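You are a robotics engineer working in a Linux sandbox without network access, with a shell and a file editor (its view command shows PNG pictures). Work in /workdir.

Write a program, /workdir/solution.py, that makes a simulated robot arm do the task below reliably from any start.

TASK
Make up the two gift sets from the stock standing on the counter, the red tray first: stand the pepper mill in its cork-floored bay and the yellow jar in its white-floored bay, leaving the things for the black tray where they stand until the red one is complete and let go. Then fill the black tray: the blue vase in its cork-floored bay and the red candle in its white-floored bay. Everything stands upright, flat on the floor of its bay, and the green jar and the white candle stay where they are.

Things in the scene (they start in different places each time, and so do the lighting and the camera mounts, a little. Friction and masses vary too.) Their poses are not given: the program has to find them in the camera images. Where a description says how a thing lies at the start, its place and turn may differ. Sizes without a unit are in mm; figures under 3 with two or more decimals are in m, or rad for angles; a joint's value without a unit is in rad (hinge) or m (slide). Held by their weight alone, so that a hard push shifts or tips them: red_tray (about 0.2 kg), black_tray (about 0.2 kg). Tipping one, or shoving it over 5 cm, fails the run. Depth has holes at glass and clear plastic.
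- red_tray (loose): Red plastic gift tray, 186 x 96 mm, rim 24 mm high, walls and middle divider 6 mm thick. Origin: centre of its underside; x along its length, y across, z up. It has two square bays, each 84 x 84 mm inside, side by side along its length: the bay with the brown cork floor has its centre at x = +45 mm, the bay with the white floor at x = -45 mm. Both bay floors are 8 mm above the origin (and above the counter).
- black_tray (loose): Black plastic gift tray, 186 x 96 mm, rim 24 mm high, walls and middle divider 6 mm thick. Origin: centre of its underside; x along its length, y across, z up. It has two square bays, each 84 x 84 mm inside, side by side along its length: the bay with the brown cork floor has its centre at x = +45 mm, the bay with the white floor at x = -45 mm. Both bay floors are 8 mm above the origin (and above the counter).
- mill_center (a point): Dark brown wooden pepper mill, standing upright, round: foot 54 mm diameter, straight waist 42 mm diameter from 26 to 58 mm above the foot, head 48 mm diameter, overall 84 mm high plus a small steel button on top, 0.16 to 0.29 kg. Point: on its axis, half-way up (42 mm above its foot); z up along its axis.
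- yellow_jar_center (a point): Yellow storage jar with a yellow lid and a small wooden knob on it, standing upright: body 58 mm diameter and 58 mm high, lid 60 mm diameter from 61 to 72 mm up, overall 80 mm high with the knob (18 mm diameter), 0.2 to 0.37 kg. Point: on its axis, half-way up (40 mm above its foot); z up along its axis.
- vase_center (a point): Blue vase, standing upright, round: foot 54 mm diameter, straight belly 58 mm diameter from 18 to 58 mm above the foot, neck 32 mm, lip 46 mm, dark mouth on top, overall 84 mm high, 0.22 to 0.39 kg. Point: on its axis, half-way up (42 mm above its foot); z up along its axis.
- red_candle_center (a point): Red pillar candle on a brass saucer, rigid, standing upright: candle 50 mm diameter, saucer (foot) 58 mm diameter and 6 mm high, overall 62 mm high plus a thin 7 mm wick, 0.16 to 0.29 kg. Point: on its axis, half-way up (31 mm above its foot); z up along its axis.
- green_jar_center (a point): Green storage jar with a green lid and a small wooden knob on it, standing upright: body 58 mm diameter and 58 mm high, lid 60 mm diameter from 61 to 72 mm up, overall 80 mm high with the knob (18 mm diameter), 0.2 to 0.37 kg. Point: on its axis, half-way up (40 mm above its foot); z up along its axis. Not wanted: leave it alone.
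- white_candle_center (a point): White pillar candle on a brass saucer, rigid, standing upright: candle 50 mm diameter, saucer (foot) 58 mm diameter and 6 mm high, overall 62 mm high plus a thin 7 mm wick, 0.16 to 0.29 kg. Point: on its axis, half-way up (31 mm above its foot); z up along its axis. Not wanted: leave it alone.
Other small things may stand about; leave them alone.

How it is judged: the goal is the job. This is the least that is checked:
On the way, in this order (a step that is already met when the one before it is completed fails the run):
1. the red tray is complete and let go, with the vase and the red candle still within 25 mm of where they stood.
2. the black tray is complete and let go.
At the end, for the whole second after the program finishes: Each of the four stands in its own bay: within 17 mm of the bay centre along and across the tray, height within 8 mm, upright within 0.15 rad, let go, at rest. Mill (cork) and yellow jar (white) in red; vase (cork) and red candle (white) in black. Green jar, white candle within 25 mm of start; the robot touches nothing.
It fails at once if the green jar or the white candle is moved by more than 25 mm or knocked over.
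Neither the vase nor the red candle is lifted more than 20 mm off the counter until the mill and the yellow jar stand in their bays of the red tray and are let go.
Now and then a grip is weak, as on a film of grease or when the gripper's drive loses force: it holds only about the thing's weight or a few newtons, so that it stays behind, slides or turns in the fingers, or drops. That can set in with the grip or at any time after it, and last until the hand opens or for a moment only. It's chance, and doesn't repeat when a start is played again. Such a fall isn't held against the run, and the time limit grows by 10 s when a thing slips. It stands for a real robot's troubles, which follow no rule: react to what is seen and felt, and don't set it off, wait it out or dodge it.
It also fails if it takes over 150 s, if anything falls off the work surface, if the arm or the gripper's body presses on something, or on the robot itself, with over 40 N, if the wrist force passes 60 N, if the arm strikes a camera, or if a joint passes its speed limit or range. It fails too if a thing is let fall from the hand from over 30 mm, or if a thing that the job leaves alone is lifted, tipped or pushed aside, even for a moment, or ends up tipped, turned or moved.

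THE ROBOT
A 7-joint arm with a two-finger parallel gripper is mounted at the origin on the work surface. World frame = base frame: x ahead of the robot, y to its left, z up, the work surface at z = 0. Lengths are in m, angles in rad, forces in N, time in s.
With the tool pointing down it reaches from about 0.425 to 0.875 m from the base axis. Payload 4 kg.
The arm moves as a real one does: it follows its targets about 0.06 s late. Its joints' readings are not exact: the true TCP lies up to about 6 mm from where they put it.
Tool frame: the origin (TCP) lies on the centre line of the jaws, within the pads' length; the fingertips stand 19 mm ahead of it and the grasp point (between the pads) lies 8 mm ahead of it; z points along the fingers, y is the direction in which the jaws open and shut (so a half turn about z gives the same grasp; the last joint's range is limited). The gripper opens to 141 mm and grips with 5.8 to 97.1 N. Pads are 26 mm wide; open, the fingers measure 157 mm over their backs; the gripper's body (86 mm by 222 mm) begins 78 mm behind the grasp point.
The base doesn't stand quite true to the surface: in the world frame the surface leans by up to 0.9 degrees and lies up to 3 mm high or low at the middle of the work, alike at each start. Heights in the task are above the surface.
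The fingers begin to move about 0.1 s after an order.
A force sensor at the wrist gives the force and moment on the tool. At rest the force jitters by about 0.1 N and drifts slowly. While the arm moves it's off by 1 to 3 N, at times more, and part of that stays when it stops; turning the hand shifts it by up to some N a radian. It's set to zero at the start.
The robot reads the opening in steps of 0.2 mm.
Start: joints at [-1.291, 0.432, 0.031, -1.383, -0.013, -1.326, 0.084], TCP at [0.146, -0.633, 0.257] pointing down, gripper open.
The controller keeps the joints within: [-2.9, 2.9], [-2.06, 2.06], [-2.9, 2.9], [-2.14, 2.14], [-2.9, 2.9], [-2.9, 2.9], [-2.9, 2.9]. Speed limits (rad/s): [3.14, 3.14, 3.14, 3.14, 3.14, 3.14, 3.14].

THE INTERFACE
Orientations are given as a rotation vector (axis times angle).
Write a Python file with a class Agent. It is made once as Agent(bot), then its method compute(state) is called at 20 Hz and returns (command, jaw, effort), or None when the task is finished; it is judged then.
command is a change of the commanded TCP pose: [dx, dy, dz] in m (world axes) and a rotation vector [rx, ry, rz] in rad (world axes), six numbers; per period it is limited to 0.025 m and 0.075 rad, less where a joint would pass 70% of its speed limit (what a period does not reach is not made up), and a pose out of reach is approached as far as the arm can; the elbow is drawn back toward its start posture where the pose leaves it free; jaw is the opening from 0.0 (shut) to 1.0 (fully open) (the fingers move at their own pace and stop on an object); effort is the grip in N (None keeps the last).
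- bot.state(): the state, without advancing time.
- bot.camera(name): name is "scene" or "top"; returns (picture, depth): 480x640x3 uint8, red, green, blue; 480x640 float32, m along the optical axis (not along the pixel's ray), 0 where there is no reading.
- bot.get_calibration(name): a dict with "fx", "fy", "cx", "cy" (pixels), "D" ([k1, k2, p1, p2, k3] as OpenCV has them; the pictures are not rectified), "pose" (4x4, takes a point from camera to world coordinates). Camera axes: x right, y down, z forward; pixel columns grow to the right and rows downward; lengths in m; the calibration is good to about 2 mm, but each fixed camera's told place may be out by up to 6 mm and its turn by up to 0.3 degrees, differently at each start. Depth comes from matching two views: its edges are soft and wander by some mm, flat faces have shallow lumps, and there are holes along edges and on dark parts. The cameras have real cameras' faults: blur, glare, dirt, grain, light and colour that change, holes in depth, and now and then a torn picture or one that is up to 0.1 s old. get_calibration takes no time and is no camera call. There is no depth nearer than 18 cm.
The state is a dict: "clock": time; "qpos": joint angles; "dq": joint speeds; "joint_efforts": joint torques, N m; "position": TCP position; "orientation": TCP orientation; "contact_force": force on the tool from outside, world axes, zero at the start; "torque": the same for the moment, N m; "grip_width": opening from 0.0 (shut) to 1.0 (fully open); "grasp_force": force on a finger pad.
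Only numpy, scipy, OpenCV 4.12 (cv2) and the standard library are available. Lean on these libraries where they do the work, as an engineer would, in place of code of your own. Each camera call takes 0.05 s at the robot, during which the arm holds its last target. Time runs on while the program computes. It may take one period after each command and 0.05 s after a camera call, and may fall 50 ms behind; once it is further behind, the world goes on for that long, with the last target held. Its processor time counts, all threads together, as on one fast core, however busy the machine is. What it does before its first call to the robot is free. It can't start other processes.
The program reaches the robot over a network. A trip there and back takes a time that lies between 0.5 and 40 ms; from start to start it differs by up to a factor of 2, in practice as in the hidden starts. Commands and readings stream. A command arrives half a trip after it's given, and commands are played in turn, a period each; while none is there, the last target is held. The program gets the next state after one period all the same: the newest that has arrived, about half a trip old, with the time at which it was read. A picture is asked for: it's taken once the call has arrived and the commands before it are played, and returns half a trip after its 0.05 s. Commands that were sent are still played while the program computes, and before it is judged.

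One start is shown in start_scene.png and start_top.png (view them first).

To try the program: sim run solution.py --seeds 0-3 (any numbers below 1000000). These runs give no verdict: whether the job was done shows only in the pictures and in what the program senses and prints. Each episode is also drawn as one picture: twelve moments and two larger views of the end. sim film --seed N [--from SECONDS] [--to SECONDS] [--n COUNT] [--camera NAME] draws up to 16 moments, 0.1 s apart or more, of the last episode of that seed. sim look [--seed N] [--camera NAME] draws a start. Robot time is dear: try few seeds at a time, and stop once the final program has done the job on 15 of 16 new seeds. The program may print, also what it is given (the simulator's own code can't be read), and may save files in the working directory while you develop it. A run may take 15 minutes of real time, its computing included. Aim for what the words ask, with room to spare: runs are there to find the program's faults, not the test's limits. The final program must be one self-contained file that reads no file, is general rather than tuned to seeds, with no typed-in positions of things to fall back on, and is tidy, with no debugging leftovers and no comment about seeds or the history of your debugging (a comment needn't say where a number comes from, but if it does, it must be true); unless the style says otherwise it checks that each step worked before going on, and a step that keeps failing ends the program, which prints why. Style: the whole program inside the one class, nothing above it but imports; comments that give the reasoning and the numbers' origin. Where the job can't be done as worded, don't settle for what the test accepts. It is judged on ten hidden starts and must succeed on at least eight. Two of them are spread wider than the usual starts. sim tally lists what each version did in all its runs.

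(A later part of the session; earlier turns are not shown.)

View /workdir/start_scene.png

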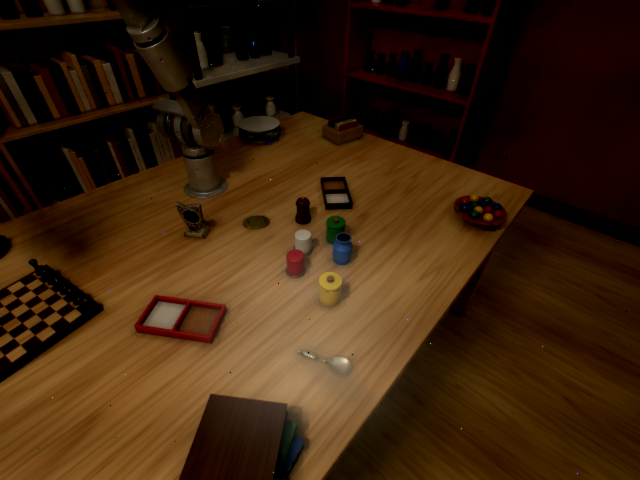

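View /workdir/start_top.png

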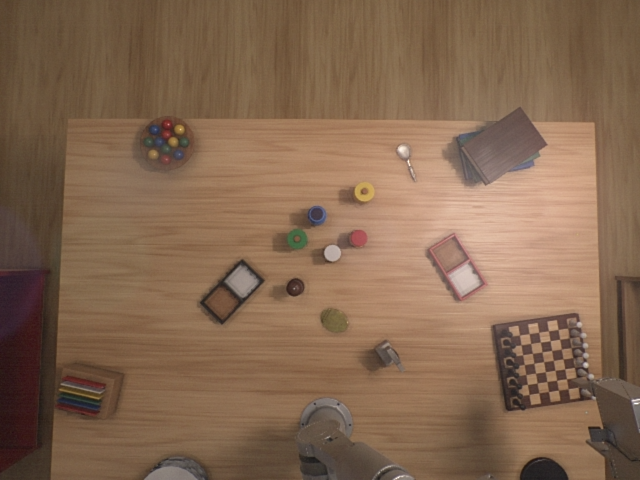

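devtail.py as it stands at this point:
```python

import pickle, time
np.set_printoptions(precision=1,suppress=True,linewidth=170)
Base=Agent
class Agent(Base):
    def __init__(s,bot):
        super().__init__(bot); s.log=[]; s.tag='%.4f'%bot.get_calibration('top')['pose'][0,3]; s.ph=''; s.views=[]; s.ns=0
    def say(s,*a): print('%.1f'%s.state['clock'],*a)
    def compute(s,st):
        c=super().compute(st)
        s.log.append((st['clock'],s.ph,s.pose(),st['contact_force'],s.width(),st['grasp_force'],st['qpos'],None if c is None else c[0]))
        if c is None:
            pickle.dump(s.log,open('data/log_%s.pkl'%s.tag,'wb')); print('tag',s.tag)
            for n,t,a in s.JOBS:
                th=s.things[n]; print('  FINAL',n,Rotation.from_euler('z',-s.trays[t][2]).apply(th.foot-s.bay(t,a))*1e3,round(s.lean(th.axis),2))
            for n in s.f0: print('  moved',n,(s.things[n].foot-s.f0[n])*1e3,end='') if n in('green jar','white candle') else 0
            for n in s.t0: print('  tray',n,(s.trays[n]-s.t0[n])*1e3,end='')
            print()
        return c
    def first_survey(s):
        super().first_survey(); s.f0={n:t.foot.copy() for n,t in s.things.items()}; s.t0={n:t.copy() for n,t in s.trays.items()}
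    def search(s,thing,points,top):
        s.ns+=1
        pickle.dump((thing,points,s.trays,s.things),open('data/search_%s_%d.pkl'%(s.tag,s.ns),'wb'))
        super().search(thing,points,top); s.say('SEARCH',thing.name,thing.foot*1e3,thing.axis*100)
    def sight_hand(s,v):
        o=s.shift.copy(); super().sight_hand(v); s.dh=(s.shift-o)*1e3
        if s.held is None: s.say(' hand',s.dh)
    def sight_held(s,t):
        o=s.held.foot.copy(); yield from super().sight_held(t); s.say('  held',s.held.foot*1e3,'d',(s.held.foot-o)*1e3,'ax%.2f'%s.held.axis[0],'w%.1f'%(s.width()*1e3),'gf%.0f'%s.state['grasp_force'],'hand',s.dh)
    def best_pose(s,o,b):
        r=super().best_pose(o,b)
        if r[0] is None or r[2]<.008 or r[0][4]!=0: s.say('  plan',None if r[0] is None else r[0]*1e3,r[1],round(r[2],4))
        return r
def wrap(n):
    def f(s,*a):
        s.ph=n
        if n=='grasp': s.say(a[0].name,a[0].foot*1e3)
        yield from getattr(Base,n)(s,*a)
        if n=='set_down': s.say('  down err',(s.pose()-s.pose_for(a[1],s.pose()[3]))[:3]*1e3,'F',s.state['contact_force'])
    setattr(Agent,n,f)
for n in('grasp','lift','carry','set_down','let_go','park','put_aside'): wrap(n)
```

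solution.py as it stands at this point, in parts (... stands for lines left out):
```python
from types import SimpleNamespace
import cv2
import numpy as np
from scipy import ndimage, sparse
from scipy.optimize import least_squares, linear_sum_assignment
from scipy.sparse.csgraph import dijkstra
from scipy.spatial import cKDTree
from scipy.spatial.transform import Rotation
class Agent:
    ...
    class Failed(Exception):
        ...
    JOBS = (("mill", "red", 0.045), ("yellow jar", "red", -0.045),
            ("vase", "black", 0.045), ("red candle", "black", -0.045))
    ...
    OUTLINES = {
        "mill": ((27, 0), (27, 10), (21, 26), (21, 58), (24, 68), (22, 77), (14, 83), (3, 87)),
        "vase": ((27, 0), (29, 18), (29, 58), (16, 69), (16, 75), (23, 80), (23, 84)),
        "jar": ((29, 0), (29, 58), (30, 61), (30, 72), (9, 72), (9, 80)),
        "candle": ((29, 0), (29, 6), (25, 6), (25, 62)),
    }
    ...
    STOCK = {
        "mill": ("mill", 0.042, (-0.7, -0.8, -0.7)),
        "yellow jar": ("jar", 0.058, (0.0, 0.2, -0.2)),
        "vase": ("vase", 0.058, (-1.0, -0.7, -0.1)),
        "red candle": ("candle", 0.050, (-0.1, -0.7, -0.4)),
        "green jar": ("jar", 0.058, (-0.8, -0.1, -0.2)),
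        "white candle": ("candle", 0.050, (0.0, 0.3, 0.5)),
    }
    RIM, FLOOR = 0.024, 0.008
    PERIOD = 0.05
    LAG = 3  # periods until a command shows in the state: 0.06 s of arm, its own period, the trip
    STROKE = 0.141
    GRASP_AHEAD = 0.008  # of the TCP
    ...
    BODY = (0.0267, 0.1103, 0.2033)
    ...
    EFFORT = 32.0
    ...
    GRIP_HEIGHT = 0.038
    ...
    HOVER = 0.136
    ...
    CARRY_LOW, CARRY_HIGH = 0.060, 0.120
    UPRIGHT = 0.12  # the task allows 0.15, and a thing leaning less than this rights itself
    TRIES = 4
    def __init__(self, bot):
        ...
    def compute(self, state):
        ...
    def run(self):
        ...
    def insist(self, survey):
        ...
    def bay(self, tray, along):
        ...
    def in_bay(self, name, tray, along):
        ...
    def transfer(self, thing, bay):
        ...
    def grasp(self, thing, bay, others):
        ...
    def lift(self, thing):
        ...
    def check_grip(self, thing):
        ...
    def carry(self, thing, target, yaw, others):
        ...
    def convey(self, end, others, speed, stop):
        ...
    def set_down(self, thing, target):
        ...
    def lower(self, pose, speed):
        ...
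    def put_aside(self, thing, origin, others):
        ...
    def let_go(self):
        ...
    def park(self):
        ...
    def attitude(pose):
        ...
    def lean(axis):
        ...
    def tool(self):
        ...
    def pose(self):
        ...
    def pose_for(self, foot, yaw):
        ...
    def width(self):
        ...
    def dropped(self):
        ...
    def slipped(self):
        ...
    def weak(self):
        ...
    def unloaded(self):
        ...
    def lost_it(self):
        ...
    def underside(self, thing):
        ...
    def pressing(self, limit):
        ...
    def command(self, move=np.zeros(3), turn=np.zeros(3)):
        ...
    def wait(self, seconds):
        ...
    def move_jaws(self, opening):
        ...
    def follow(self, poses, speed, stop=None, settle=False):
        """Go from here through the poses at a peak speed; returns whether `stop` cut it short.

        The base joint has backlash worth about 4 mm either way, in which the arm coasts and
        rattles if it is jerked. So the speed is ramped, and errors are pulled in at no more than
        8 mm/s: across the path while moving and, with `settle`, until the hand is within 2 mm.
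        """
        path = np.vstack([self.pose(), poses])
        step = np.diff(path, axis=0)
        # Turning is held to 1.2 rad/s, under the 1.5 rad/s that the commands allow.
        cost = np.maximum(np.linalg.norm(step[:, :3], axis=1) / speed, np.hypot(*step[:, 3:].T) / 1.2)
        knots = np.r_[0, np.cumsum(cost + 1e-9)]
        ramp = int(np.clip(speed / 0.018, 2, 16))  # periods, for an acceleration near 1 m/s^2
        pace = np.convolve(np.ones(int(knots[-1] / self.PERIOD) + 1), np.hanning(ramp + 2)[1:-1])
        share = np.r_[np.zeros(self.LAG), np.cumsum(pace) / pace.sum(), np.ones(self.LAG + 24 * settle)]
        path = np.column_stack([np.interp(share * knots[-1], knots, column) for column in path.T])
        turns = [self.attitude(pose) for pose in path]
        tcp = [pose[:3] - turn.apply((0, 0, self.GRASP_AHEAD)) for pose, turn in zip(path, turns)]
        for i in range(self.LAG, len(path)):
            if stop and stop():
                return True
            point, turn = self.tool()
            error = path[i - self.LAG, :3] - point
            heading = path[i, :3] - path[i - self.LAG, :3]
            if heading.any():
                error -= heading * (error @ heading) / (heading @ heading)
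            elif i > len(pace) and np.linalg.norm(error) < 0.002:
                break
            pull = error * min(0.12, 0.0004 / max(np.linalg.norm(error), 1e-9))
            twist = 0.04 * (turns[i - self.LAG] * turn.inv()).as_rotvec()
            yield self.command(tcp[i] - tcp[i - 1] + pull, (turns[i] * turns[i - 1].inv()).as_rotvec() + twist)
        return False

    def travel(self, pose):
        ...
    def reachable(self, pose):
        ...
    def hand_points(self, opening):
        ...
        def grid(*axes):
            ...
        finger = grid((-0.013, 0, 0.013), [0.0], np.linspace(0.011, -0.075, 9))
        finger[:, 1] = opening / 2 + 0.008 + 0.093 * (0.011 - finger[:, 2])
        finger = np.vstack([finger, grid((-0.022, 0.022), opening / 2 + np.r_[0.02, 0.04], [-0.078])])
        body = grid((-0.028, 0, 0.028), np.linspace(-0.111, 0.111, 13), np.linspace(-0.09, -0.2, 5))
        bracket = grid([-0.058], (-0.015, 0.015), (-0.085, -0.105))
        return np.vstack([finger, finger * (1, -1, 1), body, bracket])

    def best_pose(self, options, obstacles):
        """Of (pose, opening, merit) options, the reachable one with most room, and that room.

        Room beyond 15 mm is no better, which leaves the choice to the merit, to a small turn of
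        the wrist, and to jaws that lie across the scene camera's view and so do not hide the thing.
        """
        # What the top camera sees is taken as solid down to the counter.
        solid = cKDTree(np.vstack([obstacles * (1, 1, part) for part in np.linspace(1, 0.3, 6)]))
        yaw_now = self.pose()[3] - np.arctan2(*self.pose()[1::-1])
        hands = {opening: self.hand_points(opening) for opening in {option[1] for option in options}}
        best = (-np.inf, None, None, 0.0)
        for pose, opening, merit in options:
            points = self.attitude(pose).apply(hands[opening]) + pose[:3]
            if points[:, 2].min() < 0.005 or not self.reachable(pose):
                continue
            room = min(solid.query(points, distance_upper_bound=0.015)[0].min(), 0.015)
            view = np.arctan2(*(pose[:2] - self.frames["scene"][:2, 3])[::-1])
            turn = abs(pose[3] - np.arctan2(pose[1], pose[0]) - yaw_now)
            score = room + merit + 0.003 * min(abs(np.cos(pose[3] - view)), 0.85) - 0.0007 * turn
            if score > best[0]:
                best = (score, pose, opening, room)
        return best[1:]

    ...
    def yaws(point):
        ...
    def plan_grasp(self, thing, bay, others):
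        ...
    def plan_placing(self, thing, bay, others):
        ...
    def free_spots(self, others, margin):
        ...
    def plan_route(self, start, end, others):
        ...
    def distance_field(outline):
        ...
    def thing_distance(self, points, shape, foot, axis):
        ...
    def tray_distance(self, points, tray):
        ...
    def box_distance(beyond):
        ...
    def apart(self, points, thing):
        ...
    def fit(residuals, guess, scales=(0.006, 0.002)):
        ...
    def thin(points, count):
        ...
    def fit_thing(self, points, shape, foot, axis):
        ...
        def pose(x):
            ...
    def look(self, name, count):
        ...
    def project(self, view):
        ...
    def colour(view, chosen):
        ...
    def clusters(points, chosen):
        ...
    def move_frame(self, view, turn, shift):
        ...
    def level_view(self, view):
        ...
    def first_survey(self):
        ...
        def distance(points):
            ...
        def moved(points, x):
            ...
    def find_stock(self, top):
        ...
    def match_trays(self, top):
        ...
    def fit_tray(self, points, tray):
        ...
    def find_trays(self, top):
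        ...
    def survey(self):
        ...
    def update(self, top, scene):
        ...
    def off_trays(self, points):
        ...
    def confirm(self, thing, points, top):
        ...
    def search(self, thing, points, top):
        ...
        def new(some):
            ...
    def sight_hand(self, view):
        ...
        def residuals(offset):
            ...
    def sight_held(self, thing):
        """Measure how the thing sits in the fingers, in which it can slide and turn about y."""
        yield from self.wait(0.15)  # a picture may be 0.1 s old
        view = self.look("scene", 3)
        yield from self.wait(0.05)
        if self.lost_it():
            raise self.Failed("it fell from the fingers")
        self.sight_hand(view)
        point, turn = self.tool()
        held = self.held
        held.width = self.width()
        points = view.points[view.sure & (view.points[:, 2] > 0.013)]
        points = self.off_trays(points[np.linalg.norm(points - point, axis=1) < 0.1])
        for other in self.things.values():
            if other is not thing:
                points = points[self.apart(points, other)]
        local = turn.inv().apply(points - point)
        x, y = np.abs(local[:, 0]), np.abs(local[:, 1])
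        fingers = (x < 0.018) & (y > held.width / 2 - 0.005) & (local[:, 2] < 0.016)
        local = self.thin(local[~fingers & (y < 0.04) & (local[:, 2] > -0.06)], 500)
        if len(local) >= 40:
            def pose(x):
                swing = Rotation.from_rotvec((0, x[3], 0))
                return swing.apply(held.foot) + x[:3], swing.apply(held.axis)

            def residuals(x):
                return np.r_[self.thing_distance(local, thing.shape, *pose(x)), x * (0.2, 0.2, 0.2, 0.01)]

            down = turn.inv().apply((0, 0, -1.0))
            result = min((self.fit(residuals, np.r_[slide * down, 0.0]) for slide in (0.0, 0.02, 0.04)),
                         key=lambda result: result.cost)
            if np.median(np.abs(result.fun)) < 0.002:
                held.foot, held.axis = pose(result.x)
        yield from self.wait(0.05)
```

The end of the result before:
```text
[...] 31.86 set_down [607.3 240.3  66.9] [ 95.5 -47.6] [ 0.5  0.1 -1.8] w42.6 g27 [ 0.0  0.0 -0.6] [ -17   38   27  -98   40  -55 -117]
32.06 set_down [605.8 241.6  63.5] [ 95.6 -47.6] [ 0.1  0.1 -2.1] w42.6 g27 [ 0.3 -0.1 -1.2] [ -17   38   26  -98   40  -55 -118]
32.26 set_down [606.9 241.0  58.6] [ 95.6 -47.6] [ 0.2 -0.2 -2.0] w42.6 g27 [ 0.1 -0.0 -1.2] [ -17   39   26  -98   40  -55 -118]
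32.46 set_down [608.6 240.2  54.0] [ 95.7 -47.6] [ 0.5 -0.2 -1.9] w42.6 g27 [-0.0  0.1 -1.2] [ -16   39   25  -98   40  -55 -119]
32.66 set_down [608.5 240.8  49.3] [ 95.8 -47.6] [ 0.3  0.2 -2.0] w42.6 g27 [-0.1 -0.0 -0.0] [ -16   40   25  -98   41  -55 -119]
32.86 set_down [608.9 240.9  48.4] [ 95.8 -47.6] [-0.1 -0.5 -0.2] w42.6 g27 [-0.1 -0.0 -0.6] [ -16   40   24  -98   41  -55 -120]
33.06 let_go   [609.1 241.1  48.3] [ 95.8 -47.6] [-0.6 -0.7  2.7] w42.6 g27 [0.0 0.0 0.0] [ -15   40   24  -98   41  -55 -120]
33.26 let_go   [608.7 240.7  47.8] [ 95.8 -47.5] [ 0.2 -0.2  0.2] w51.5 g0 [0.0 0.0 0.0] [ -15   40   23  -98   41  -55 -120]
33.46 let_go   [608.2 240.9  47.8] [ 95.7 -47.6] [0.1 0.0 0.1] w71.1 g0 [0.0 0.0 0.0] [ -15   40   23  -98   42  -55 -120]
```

```bash
cd /workdir; python3 - <<'E'
s=open('solution.py').read()
def rep(a,b):
    global s
    assert s.count(a)>=1,a
    s=s.replace(a,b)
rep('''        # Turning is held to 1.2 rad/s, under the 1.5 rad/s that the commands allow.
        cost = np.maximum(np.linalg.norm(step[:, :3], axis=1) / speed, np.hypot(*step[:, 3:].T) / 1.2)
''','''        # Yaw is held to 1.2 rad/s, under the 1.5 rad/s that the commands allow. Pitch counts
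        # double, since near a straight wrist it spins the wrist joints much faster than the hand.
        cost = np.maximum(np.linalg.norm(step[:, :3], axis=1) / speed, np.abs(step[:, 3:]) @ (1, 2) / 1.2)
''')
a=s.index("        if len(local) >= 40:")
s=s[:a]+'''        if len(local) >= 60:
            self.fit_held(thing, local, turn.inv().apply((0, 0, -1.0)))
        yield from self.wait(0.05)

    def fit_held(self, thing, points, down):
        """Update the held pose from points in the tool frame, changing no more than they demand."""
        held = self.held
        votes = len(points) // 40 + 1  # "it has not moved" weighs as much as one point in forty

        def pose(x):
            swing = Rotation.from_rotvec((0, sum(x[3:]), 0))
            return swing.apply(held.foot) + x[:3], swing.apply(held.axis)

        def residuals(x):
            return np.r_[self.thing_distance(points, thing.shape, *pose(x)), np.tile(x[:3], votes)]

        best = self.fit(residuals, np.zeros(3))
        slid = min((self.fit(residuals, slide * down) for slide in (0.012, 0.025, 0.04)), key=lambda r: r.cost)
        if slid.cost < 0.9 * best.cost:
            best = slid
        turned = self.fit(residuals, np.r_[best.x, 0.0])
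        if abs(turned.x[3]) > self.UPRIGHT and turned.cost < 0.6 * best.cost:
            best = turned
        if np.median(np.abs(best.fun)) < 0.002:
            held.foot, held.axis = pose(best.x)
'''
open('solution.py','w').write(s)
s=open('devtail.py').read()
s=s.replace("    def best_pose(","""    def fit_held(s,t,p,d):
        s.views.append((t.shape,p,d,s.held.foot.copy(),s.held.axis.copy(),s.state['clock'])); super().fit_held(t,p,d); s.npts=len(p)
    def best_pose(""").replace("print('tag',s.tag)","pickle.dump(s.views,open('data/held_%s.pkl'%s.tag,'wb')); print('tag',s.tag,'dips',[(round(l[0],1),round(l[5])) for l in s.log if l[1] in('lift','carry','set_down') and l[5]<26][:8])")
s=s.replace("o=s.held.foot.copy(); yield","s.npts=0;o=s.held.foot.copy(); yield").replace("'hand',s.dh)\n    def fit","'hand',s.dh,'n',s.npts)\n    def fit")
open('devtail.py','w').write(s)
E
cat solution.py devtail.py > dev.py; sim run dev.py --seeds 34-41 > r1.txt; grep -v -e ' hand \[.*\]$' -e printed -e drawn r1.txt
```

```text
seed 34: ran (69.54 s, 1.28 s of it while the program computed)
  peaks (forces smoothed over 0.04 s; joint_speed as a share of its limit): {'wrist_N': 9.0, 'joint_speed': 0.31}
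    1.3 mill [569.3  25.8  -1.8]
    8.5   held [ 0.3  0.4 36.5] d [-0.3  0.4 -1.2] ax-0.00 w45.1 gf32 hand [-0.2  0.1 -0.2] n 286
    11.5   held [ 1.3  0.4 37. ] d [1.  0.1 0.6] ax-0.00 w45.1 gf32 hand [ 2.9 -0.5 -0.6] n 241
    14.5   down err [ 0.2  0.1 -1.7] F [-1.9 -0.9  6. ]
    20.0 yellow jar [516.4 191.3  -1.5]
    24.7 s, yellow jar: the grip is weak; gripping again
    27.2   held [-0.6 -0.1 38.6] d [-0.7 -0.1 -0.4] ax-0.00 w58.3 gf32 hand [-0.3  0.7  0.7] n 310
    29.2   held [ 0.5 -0.5 38.1] d [ 1.2 -0.4 -0.5] ax-0.00 w58.3 gf32 hand [-0.9  2.   0.1] n 282
    32.2   down err [0.1 0.1 0.2] F [-1.4 -0.4  3.7]
    37.1 vase [ 506.7 -138.2   -0.3]
    43.7   held [ 0.1  0.3 36.7] d [-0.2  0.3 -0.4] ax-0.00 w57.7 gf32 hand [-0.  -0.7 -0.5] n 476
    45.6   held [-0.2 -0.  36.3] d [-0.3 -0.3 -0.4] ax-0.00 w57.7 gf32 hand [-0.4  0.3  0.3] n 311
    48.2   down err [ 0.1 -0.1  0. ] F [-2.1  1.9  6.8]
    52.3 red candle [628.2 -81.5  -0.1]
    58.5   held [ 0.6 -0.1 38.8] d [-0.1 -0.1 -0.7] ax-0.00 w49.6 gf32 hand [ 0.1 -0.5 -0.3] n 359
    60.9   held [-1.1  1.3 40. ] d [-1.7  1.4  1.2] ax-0.00 w49.6 gf32 hand [0.2 0.3 0.8] n 470
    63.8   down err [-0.1  0.2 -0.7] F [0.1 0.1 4.1]
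    Both trays are complete.
    tag 0.4746 dips []
      FINAL mill [ 2.4  0.5 -1.2] 0.0
      FINAL yellow jar [ 1.1 -1.9 -0.8] 0.0
      FINAL vase [-0.8  1.8  0.8] 0.0
      FINAL red candle [ 0.3 -0.6 -0.4] 0.0
      moved green jar [0.6 0.8 0.2]  moved white candle [-0.2  0.1 -0.1]  tray black [ 0.1  0.2 -3. ]  tray red [-0.8  1.  -1.8]
seed 35: ran (68.46 s, 1.27 s of it while the program computed)
  peaks (forces smoothed over 0.04 s; joint_speed as a share of its limit): {'wrist_N': 9.15, 'joint_speed': 0.22}
    1.2 mill [ 557.1 -138.6   -0.9]
    8.4   held [ 0.1 -0.  36.4] d [-0.6 -0.  -1.1] ax-0.00 w45.1 gf32 hand [-0.3  0.5 -0.1] n 382
    10.1   held [ 0.7  1.8 37.4] d [0.6 1.8 1. ] ax-0.00 w45.1 gf32 hand [0.3 1.3 0.7] n 283
    12.9   down err [ 1.   1.3 -0.9] F [-1.7  1.3  6.4]
    17.1 yellow jar [676.7 157.   -0.4]
    24.1   held [ 4.3  0.4 39.3] d [2.8 0.4 0.5] ax-0.00 w58.3 gf32 hand [ 0.5 -1.1  0.6] n 286
    27.2   held [ 4.3  1.1 39.1] d [ 0.   0.7 -0.1] ax-0.00 w58.3 gf32 hand [-4.6 -1.8  1.1] n 343
    30.5   down err [ 0.1 -0.9 -0.3] F [-0.4  0.5  3.2]
    34.8 vase [600.1 -53.5   0.6]
    40.9   held [ 0.8 -0.2 39.3] d [ 0.  -0.2 -0. ] ax-0.00 w57.7 gf32 hand [ 0.  -0.1 -0.2] n 438
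    44.6   held [ 1.2 -0.7 38.7] d [ 0.4 -0.4 -0.6] ax-0.00 w57.7 gf32 hand [ 1.1  5.1 -1.5] n 254
    47.1   down err [-0.   0.   0.1] F [-0.5  0.3  7.8]
    51.6 red candle [530.   24.1  -0.4]
    57.9   held [-0.4 -0.4 37. ] d [-0.8 -0.4 -0. ] ax-0.00 w49.6 gf32 hand [ 0.2 -0.3 -0.3] n 256
    59.7   held [ 0.5 -0.4 37. ] d [0.9 0.1 0. ] ax-0.00 w49.6 gf32 hand [ 1.   1.2 -0.5] n 208
    62.5   down err [ 0.   0.  -0.8] F [-1.2  0.1  6.2]
    Both trays are complete.
    tag 0.4909 dips []
      FINAL mill [-0.8 -2.3 -1. ] 0.0
      FINAL yellow jar [ 0.1  0.5 -0.1] 0.0
      FINAL vase [-2.3 -0.5  0.9] 0.0
      FINAL red candle [ 1.1 -0.5 -1.1] 0.0
      moved green jar [-0.4  0.7  0.2]  moved white candle [-0.5  0.2 -0.2]  tray black [ 0.6 -0.9 -3.4]  tray red [ 0.1 -0.2 10.4]
seed 36: ran (72.7 s, 1.71 s of it while the program computed)
  peaks (forces smoothed over 0.04 s; joint_speed as a share of its limit): {'wrist_N': 8.1, 'joint_speed': 0.3}
    1.8 mill [665.  124.4  -1.9]
    10.0   held [-1.1  0.2 35.5] d [ 0.9  0.2 -1.2] ax-0.00 w45.1 gf32 hand [0.5 0.9 0.2] n 302
    12.2   held [-2.3 -1.  34.8] d [-1.2 -1.2 -0.6] ax-0.00 w45.1 gf32 hand [1.3 0.9 0.1] n 255
    14.8   down err [0.1 0.4 0.1] F [-1.7 -0.1  5.9]
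    20.2 yellow jar [674.7 -35.5  -0.6]
    26.6   held [ 0.7  0.3 36.6] d [ 0.5  0.3 -0.7] ax-0.00 w58.3 gf32 hand [ 0.2  0.3 -0.9] n 496
    29.9   held [-0.6 -0.  37.4] d [-1.4 -0.3  0.8] ax-0.00 w58.3 gf32 hand [3.1 1.1 0.8] n 272
    32.7   down err [ 0.1  0.1 -1. ] F [-0.5  0.2  6.7]
    37.4 vase [450.5  64.1  -0.4]
    41.9 s, vase: the grip is weak; gripping again
    44.4   held [-0.7 -0.1 38.3] d [-1.  -0.1  0.7] ax-0.00 w57.7 gf32 hand [ 0.2  0.4 -0.3] n 326
    47.1   held [-1.4  2.2 37.8] d [-0.7  2.3 -0.6] ax-0.00 w57.7 gf32 hand [-0.2  0.9 -0.8] n 292
    50.1   down err [ 0.5  0.1 -1.8] F [-1.1  0.2  6.6]
    54.6 red candle [575.3 118.5  -0.2]
    61.0   held [ 0.4 -0.  37.5] d [-0.3 -0.  -0.1] ax-0.00 w49.6 gf32 hand [-0.1 -0.1 -0.2] n 265
    63.9   held [ 0.4 -0.2 37.8] d [ 0.1 -0.2  0.3] ax-0.00 w49.6 gf32 hand [-3.4  0.3  0.2] n 273
    66.9   down err [ 0.   0.  -0.3] F [-2.9  1.5  7. ]
    Both trays are complete.
    tag 0.4921 dips []
      FINAL mill [ 1.2  1.3 -1.5] 0.0
      FINAL yellow jar [ 0.6  1.7 -1. ] 0.0
      FINAL vase [-0.7  0.   0.2] 0.0
      FINAL red candle [-0.8  1.  -1.2] 0.0
      moved white candle [-0.2 -0.7 -0.4]  moved green jar [-0.5 -0.7 -0. ]  tray black [-0.2 -0.3 -0.8]  tray red [-0.4  0.2 -2.9]
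seed 37: ran (71.23 s, 1.37 s of it while the program computed)
  peaks (forces smoothed over 0.04 s; joint_speed as a share of its limit): {'wrist_N': 10.76, 'joint_speed': 0.54}
    1.3 mill [564.8 -45.2  -1.1]
    8.6   held [ 0.7  1.2 39.5] d [0.6 1.2 2.7] ax0.00 w45.1 gf32 hand [-0.4  0.8  0.8] n 300
    10.1   held [-0.7  0.4 43.2] d [-1.4 -0.8  3.7] ax0.00 w45.3 gf32 hand [-2.1  0.5  0.5] n 457
    12.0   held [-0.3 -0.1 42.2] d [ 0.5 -0.5 -0.9] ax0.00 w45.3 gf32 hand [-0.3  0.1  0.9] n 307
    15.1   down err [-0.6 -1.5 -0. ] F [-2.2 -0.2  5.3]
    19.4 yellow jar [524.5 103.3  -0.4]
    25.9   held [ 2.   0.3 38.9] d [ 1.   0.3 -0. ] ax-0.00 w58.3 gf32 hand [-0.3  0.3 -0.3] n 301
    29.7   held [ 3.7 -0.8 38.2] d [ 1.7 -1.  -0.7] ax-0.00 w58.3 gf32 hand [-4.5  0.2  3.6] n 198
    32.5   down err [ 0.1 -1.1  0.4] F [-1.1  2.2  7.9]
    36.7 vase [ 475.6 -121.8   -0.6]
    42.7   held [ 0.6  1.3 36.3] d [ 0.2  1.3 -1.1] ax-0.00 w57.7 gf32 hand [-0.2  0.4 -0.4] n 423
    45.8   held [ 2.4  0.8 37.4] d [ 1.8 -0.6  1.1] ax-0.00 w57.7 gf32 hand [ 5.4 -4.8 -2.6] n 283
    48.8   down err [-0.2  3.  -0.8] F [-0.   0.2  0.7]
    53.1 red candle [615.7  66.1  -0.7]
    59.3   held [-0.1  0.5 37.1] d [-0.1  0.5 -0.2] ax-0.00 w49.6 gf32 hand [-0.1  0.3 -0.6] n 259
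    61.8   held [ 0.8 -0.2 36.7] d [ 0.9 -0.6 -0.5] ax-0.00 w49.6 gf32 hand [ 2.  -2.  -1.6] n 217
    65.2   down err [ 0.  -0.  -1.4] F [-0.   0.4  4.7]
    Both trays are complete.
    tag 0.4731 dips [(9.5, 15)]
      FINAL mill [-2.1  0.3 -1.6] 0.0
      FINAL yellow jar [-2.5  0.4 -0.3] 0.0
      FINAL vase [-0.4 -7.6  0.7] 0.0
      FINAL red candle [-0.2 -1.7 -0.2] 0.0
      moved green jar [ 0.2 -0.1 -0.1]  moved white candle [ 0.3 -0.2  0.3]  tray black [ 0.3 -0.5  7.3]  tray red [0.  0.2 0.1]
seed 38: ran (74.96 s, 1.83 s of it while the program computed)
  peaks (forces smoothed over 0.04 s; joint_speed as a share of its limit): {'wrist_N': 9.64, 'joint_speed': 0.27}
    1.8 mill [ 513.7 -192.8   -2. ]
    8.7   held [ 0.5  3.5 36.6] d [-0.4  3.5 -1.6] ax-0.00 w45.1 gf32 hand [-0.1  0.5 -0.4] n 443
    12.5   held [ 1.5 -0.6 36.6] d [ 1.  -4.1  0.1] ax-0.00 w45.1 gf32 hand [ 2.2 -1.3 -1.2] n 214
    15.8   down err [ 0.1  0.3 -1.2] F [-0.6  0.1  5.5]
    21.4 yellow jar [640.8 -50.   -1.2]
    27.8   held [ 0.1  0.8 35.1] d [-0.2  0.8 -1.3] ax-0.00 w58.3 gf32 hand [ 0.1 -0.1 -0.9] n 459
    31.2   held [-0.7 -2.6 39. ] d [-0.7 -3.4  3.9] ax-0.00 w58.3 gf32 hand [-0.2  0.3 -0.5] n 304
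    33.8   down err [-1.1  1.2  0.1] F [ 0.1  0.3 -1.9]
    38.7 vase [455.3 -27.7  -0.2]
    43.5 s, vase: the grip is weak; gripping again
    46.0   held [-1.1 -0.3 37.1] d [-1.1 -0.3 -0. ] ax-0.00 w57.7 gf32 hand [ 0.2 -0.6  0.4] n 370
    48.9   held [-0.6  1.  37.3] d [0.6 1.2 0.2] ax-0.00 w57.7 gf32 hand [-2.9  0.   0.3] n 428
    52.1   down err [-1.1 -2.  -0.7] F [-2.8 -1.1  7.1]
    56.1 red candle [569.7 148.   -1.2]
    63.0   held [-0.3  1.3 36.8] d [-0.1  1.3 -1.1] ax0.00 w49.6 gf32 hand [ 0.2 -0.2  0.2] n 243
    66.6   held [-0.8  1.1 36.6] d [-0.5 -0.2 -0.1] ax0.00 w49.6 gf32 hand [-3.9  1.2  1.5] n 320
    69.7   down err [-1.  -1.3 -0.1] F [-2.3  1.6  7.8]
    Both trays are complete.
    tag 0.4733 dips []
      FINAL mill [-0.4  1.4 -2.1] 0.0
      FINAL yellow jar [2.3 1.5 0. ] 0.0
      FINAL vase [-1.7 -2.1 -0. ] 0.0
      FINAL red candle [-1.9 -2.6  0.2] 0.0
      moved white candle [-0.1  0.8 -0.5]  moved green jar [-0.5 -0.1  0.7]  tray black [-0.2 -0.3  3.6]  tray red [  0.5   0.7 -10.6]
seed 39: ran (69.13 s, 1.27 s of it while the program computed)
  peaks (forces smoothed over 0.04 s; joint_speed as a share of its limit): {'wrist_N': 9.38, 'joint_speed': 0.39}
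    1.2 mill [526.4 -55.6  -1.4]
    8.4   held [ 1.  -0.2 36.6] d [ 0.3 -0.2  0. ] ax-0.00 w45.1 gf32 hand [-0.   0.7  0.3] n 299
    10.9   held [ 2.9  1.9 36.8] d [2.  2.1 0.2] ax-0.00 w45.1 gf32 hand [-1.8  1.4  1.2] n 319
    13.9   down err [ 0.3 -0.2 -0.8] F [-1.7  1.1  3.6]
    18.3 yellow jar [620.5  82.8  -1.5]
    24.8   held [ 0.5 -0.2 38.1] d [-0.7 -0.2 -1.6] ax-0.00 w58.3 gf32 hand [ 0.3 -0.5 -0.4] n 371
    27.4   held [ 0.4 -0.2 38.3] d [-0.1 -0.1  0.2] ax-0.00 w58.3 gf32 hand [-1.2  1.2  0.5] n 299
    30.2   down err [ 0.3  0.1 -0.6] F [-2.2  1.2  5.2]
    34.6 vase [ 497.9 -142.3    0.4]
    40.6   held [ 1.3 -0.4 37.6] d [ 0.6 -0.4  0.3] ax-0.00 w57.7 gf32 hand [-0.4  0.4 -0.2] n 453
    43.5   held [ 1.3 -0.2 39.3] d [-0.   0.2  1.6] ax-0.00 w57.7 gf32 hand [ 4.4 -4.3  0.8] n 291
    46.4   down err [-0.1  1.5 -0.7] F [-0.2  0.1 -1.9]
    50.8 red candle [521.8 100.9  -0.6]
    56.8   held [ 0.5  0.2 37.6] d [ 0.2  0.2 -0.6] ax-0.00 w49.6 gf32 hand [ 0.2  0.3 -0.5] n 247
    59.3   held [ 0.5 -1.4 37. ] d [-0.1 -1.5 -0.6] ax-0.00 w49.6 gf32 hand [ 1.8  0.8 -1.7] n 206
    62.4   down err [ 0.1  0.1 -1.6] F [-2.6 -0.6  7.8]
    Both trays are complete.
    tag 0.4802 dips []
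      FINAL mill [ 0.8 -1.1 -1.4] 0.0
      FINAL yellow jar [ 0.3 -0.8 -0.8] 0.0
      FINAL vase [-4.7 -0.9 -0.4] 0.0
      FINAL red candle [-2.9  0.9 -0.5] 0.0
      moved white candle [0.1 0.6 0.2]  moved green jar [-0.5  0.2 -0.2]  tray black [ 0.3 -0.1  3.8]  tray red [ 0.2  0.1 -0.8]
seed 40: ran (67.81 s, 1.72 s of it while the program computed)
  peaks (forces smoothed over 0.04 s; joint_speed as a share of its limit): {'wrist_N': 12.09, 'joint_speed': 0.49}
    1.7 mill [ 495.7 -158.2   -2. ]
    8.3   held [ 1.3  0.1 37.3] d [ 0.7  0.1 -0.2] ax-0.00 w45.1 gf32 hand [-0.4  0.1  0.1] n 409
    10.6   held [ 0.7 -0.2 36.2] d [-0.6 -0.2 -1.1] ax-0.00 w45.1 gf32 hand [-0.5 -0.2 -1.5] n 163
    13.3   down err [ 0.1  0.1 -1.6] F [-1.4  1.2  8.3]
    17.5 yellow jar [488.3  59.1  -0.4]
    24.0   held [ 1.4 -0.6 38.1] d [ 0.8 -0.6  0.5] ax-0.00 w58.3 gf32 hand [-0.3  0.7  0.5] n 322
    26.6   held [ 1.7 -0.7 38.6] d [ 0.3 -0.1  0.5] ax-0.00 w58.3 gf32 hand [-1.3 -0.3 -1.7] n 314
    29.3   down err [ 0.   0.  -1.1] F [-3.2  1.5 10.3]
    33.5 vase [494.4 153.2  -0.4]
    40.3   held [ 1.3 -1.7 40.2] d [ 0.8 -1.7  2.6] ax-0.00 w57.7 gf32 hand [-1.   0.4 -0.1] n 297
    42.1   held [ 1.3 -2.1 39.2] d [ 0.  -0.4 -1. ] ax-0.00 w57.7 gf32 hand [ 0.9 -0.3  0.6] n 294
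    45.1   down err [ 0.  -0.   0.2] F [-1.2 -0.3  4.8]
    49.8 red candle [675.1  96.6  -0.3]
    55.9   held [ 0.6 -0.2 36.7] d [ 0.1 -0.2  0.6] ax-0.00 w49.6 gf32 hand [-0.2 -0.1 -0.7] n 287
    58.8   held [-0.1 -1.4 35.9] d [-0.7 -1.2 -0.8] ax-0.00 w49.6 gf32 hand [2.3 1.5 1.3] n 175
    61.7   down err [ 0.1  0.  -0.6] F [-2.  -0.9  7.9]
    Both trays are complete.
    tag 0.4792 dips [(39.0, 21), (39.0, 19), (39.0, 19), (39.1, 19), (39.1, 19)]
      FINAL mill [-0.2  0.2 -1.2] 0.0
      FINAL yellow jar [ 0.1 -0.1 -0.5] 0.0
      FINAL vase [-0.9  0.7 -0.4] 0.0
      FINAL red candle [1.7 5.  0.1] 0.0
      moved white candle [ 0.1 -0.3 -0.4]  moved green jar [ 0.  -0.1  0.1]  tray black [-0.5 -0.3  7.9]  tray red [0.3 0.3 2.2]
seed 41: ran (70.04 s, 1.57 s of it while the program computed)
  peaks (forces smoothed over 0.04 s; joint_speed as a share of its limit): {'wrist_N': 8.5, 'joint_speed': 0.36}
    1.5 mill [ 559.4 -151.    -1.5]
    8.7   held [ 0.1  0.1 37.4] d [-0.8  0.1 -0.7] ax-0.00 w45.1 gf32 hand [-0.2  0.7  0.1] n 375
    12.4   held [ 0.   1.6 38.7] d [-0.1  1.5  1.3] ax-0.00 w45.1 gf32 hand [5.3 2.4 0.6] n 140
    15.7   down err [-0.6  0.5 -2.1] F [-0.4 -0.4  1. ]
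    19.6 yellow jar [532.7 -36.9  -0.6]
    26.1   held [ 1.4  0.1 36.6] d [ 0.7  0.1 -0.6] ax-0.00 w58.3 gf32 hand [ 0.1  1.5 -0.5] n 401
    28.8   held [ 1.  -2.1 37. ] d [-0.4 -2.2  0.4] ax-0.00 w58.3 gf32 hand [ 1.1 -2.3  0.7] n 274
    31.7   down err [ 0.2 -0.  -0.4] F [-2.3 -0.9  7.3]
    36.9 vase [709.1 -67.1   0.2]
    43.4   held [-0.6 -0.3 36.7] d [-1.2 -0.3  0.3] ax-0.00 w57.7 gf32 hand [ 0.6  0.2 -0.1] n 257
    45.8   held [-1.  -0.3 36.5] d [-0.4  0.  -0.2] ax-0.00 w57.7 gf32 hand [-1.9  1.8  0.1] n 338
    48.6   down err [-0.   0.  -0.3] F [-0.1 -0.3  4.6]
    52.8 red candle [549.3  58.5  -0.5]
    59.2   held [ 0.3  0.2 37.8] d [-0.8  0.2 -1.9] ax-0.00 w49.6 gf32 hand [ 0.   0.4 -0.8] n 257
    62.2   held [ 0.1  2.9 39.4] d [-0.2  2.7  1.6] ax-0.00 w49.6 gf32 hand [-3.2  2.3  1. ] n 269
    64.8   down err [-0.1 -0.  -0.6] F [-0.3 -0.2  2.4]
    Both trays are complete.
    tag 0.4639 dips []
      FINAL mill [ 4.2 -0.9 -0.9] 0.0
      FINAL yellow jar [ 3.  -1.3 -0.6] 0.0
      FINAL vase [-1.1 -0.8 -0.3] 0.0
      FINAL red candle [-0.1 -0.1  0.4] 0.0
      moved green jar [-0.2  0.5 -0.1]  moved white candle [-0.3 -0.2  0.3]  tray black [-0.4 -0.3 -2.6]  tray red [-0.   0.1  0.3]
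8 run
```

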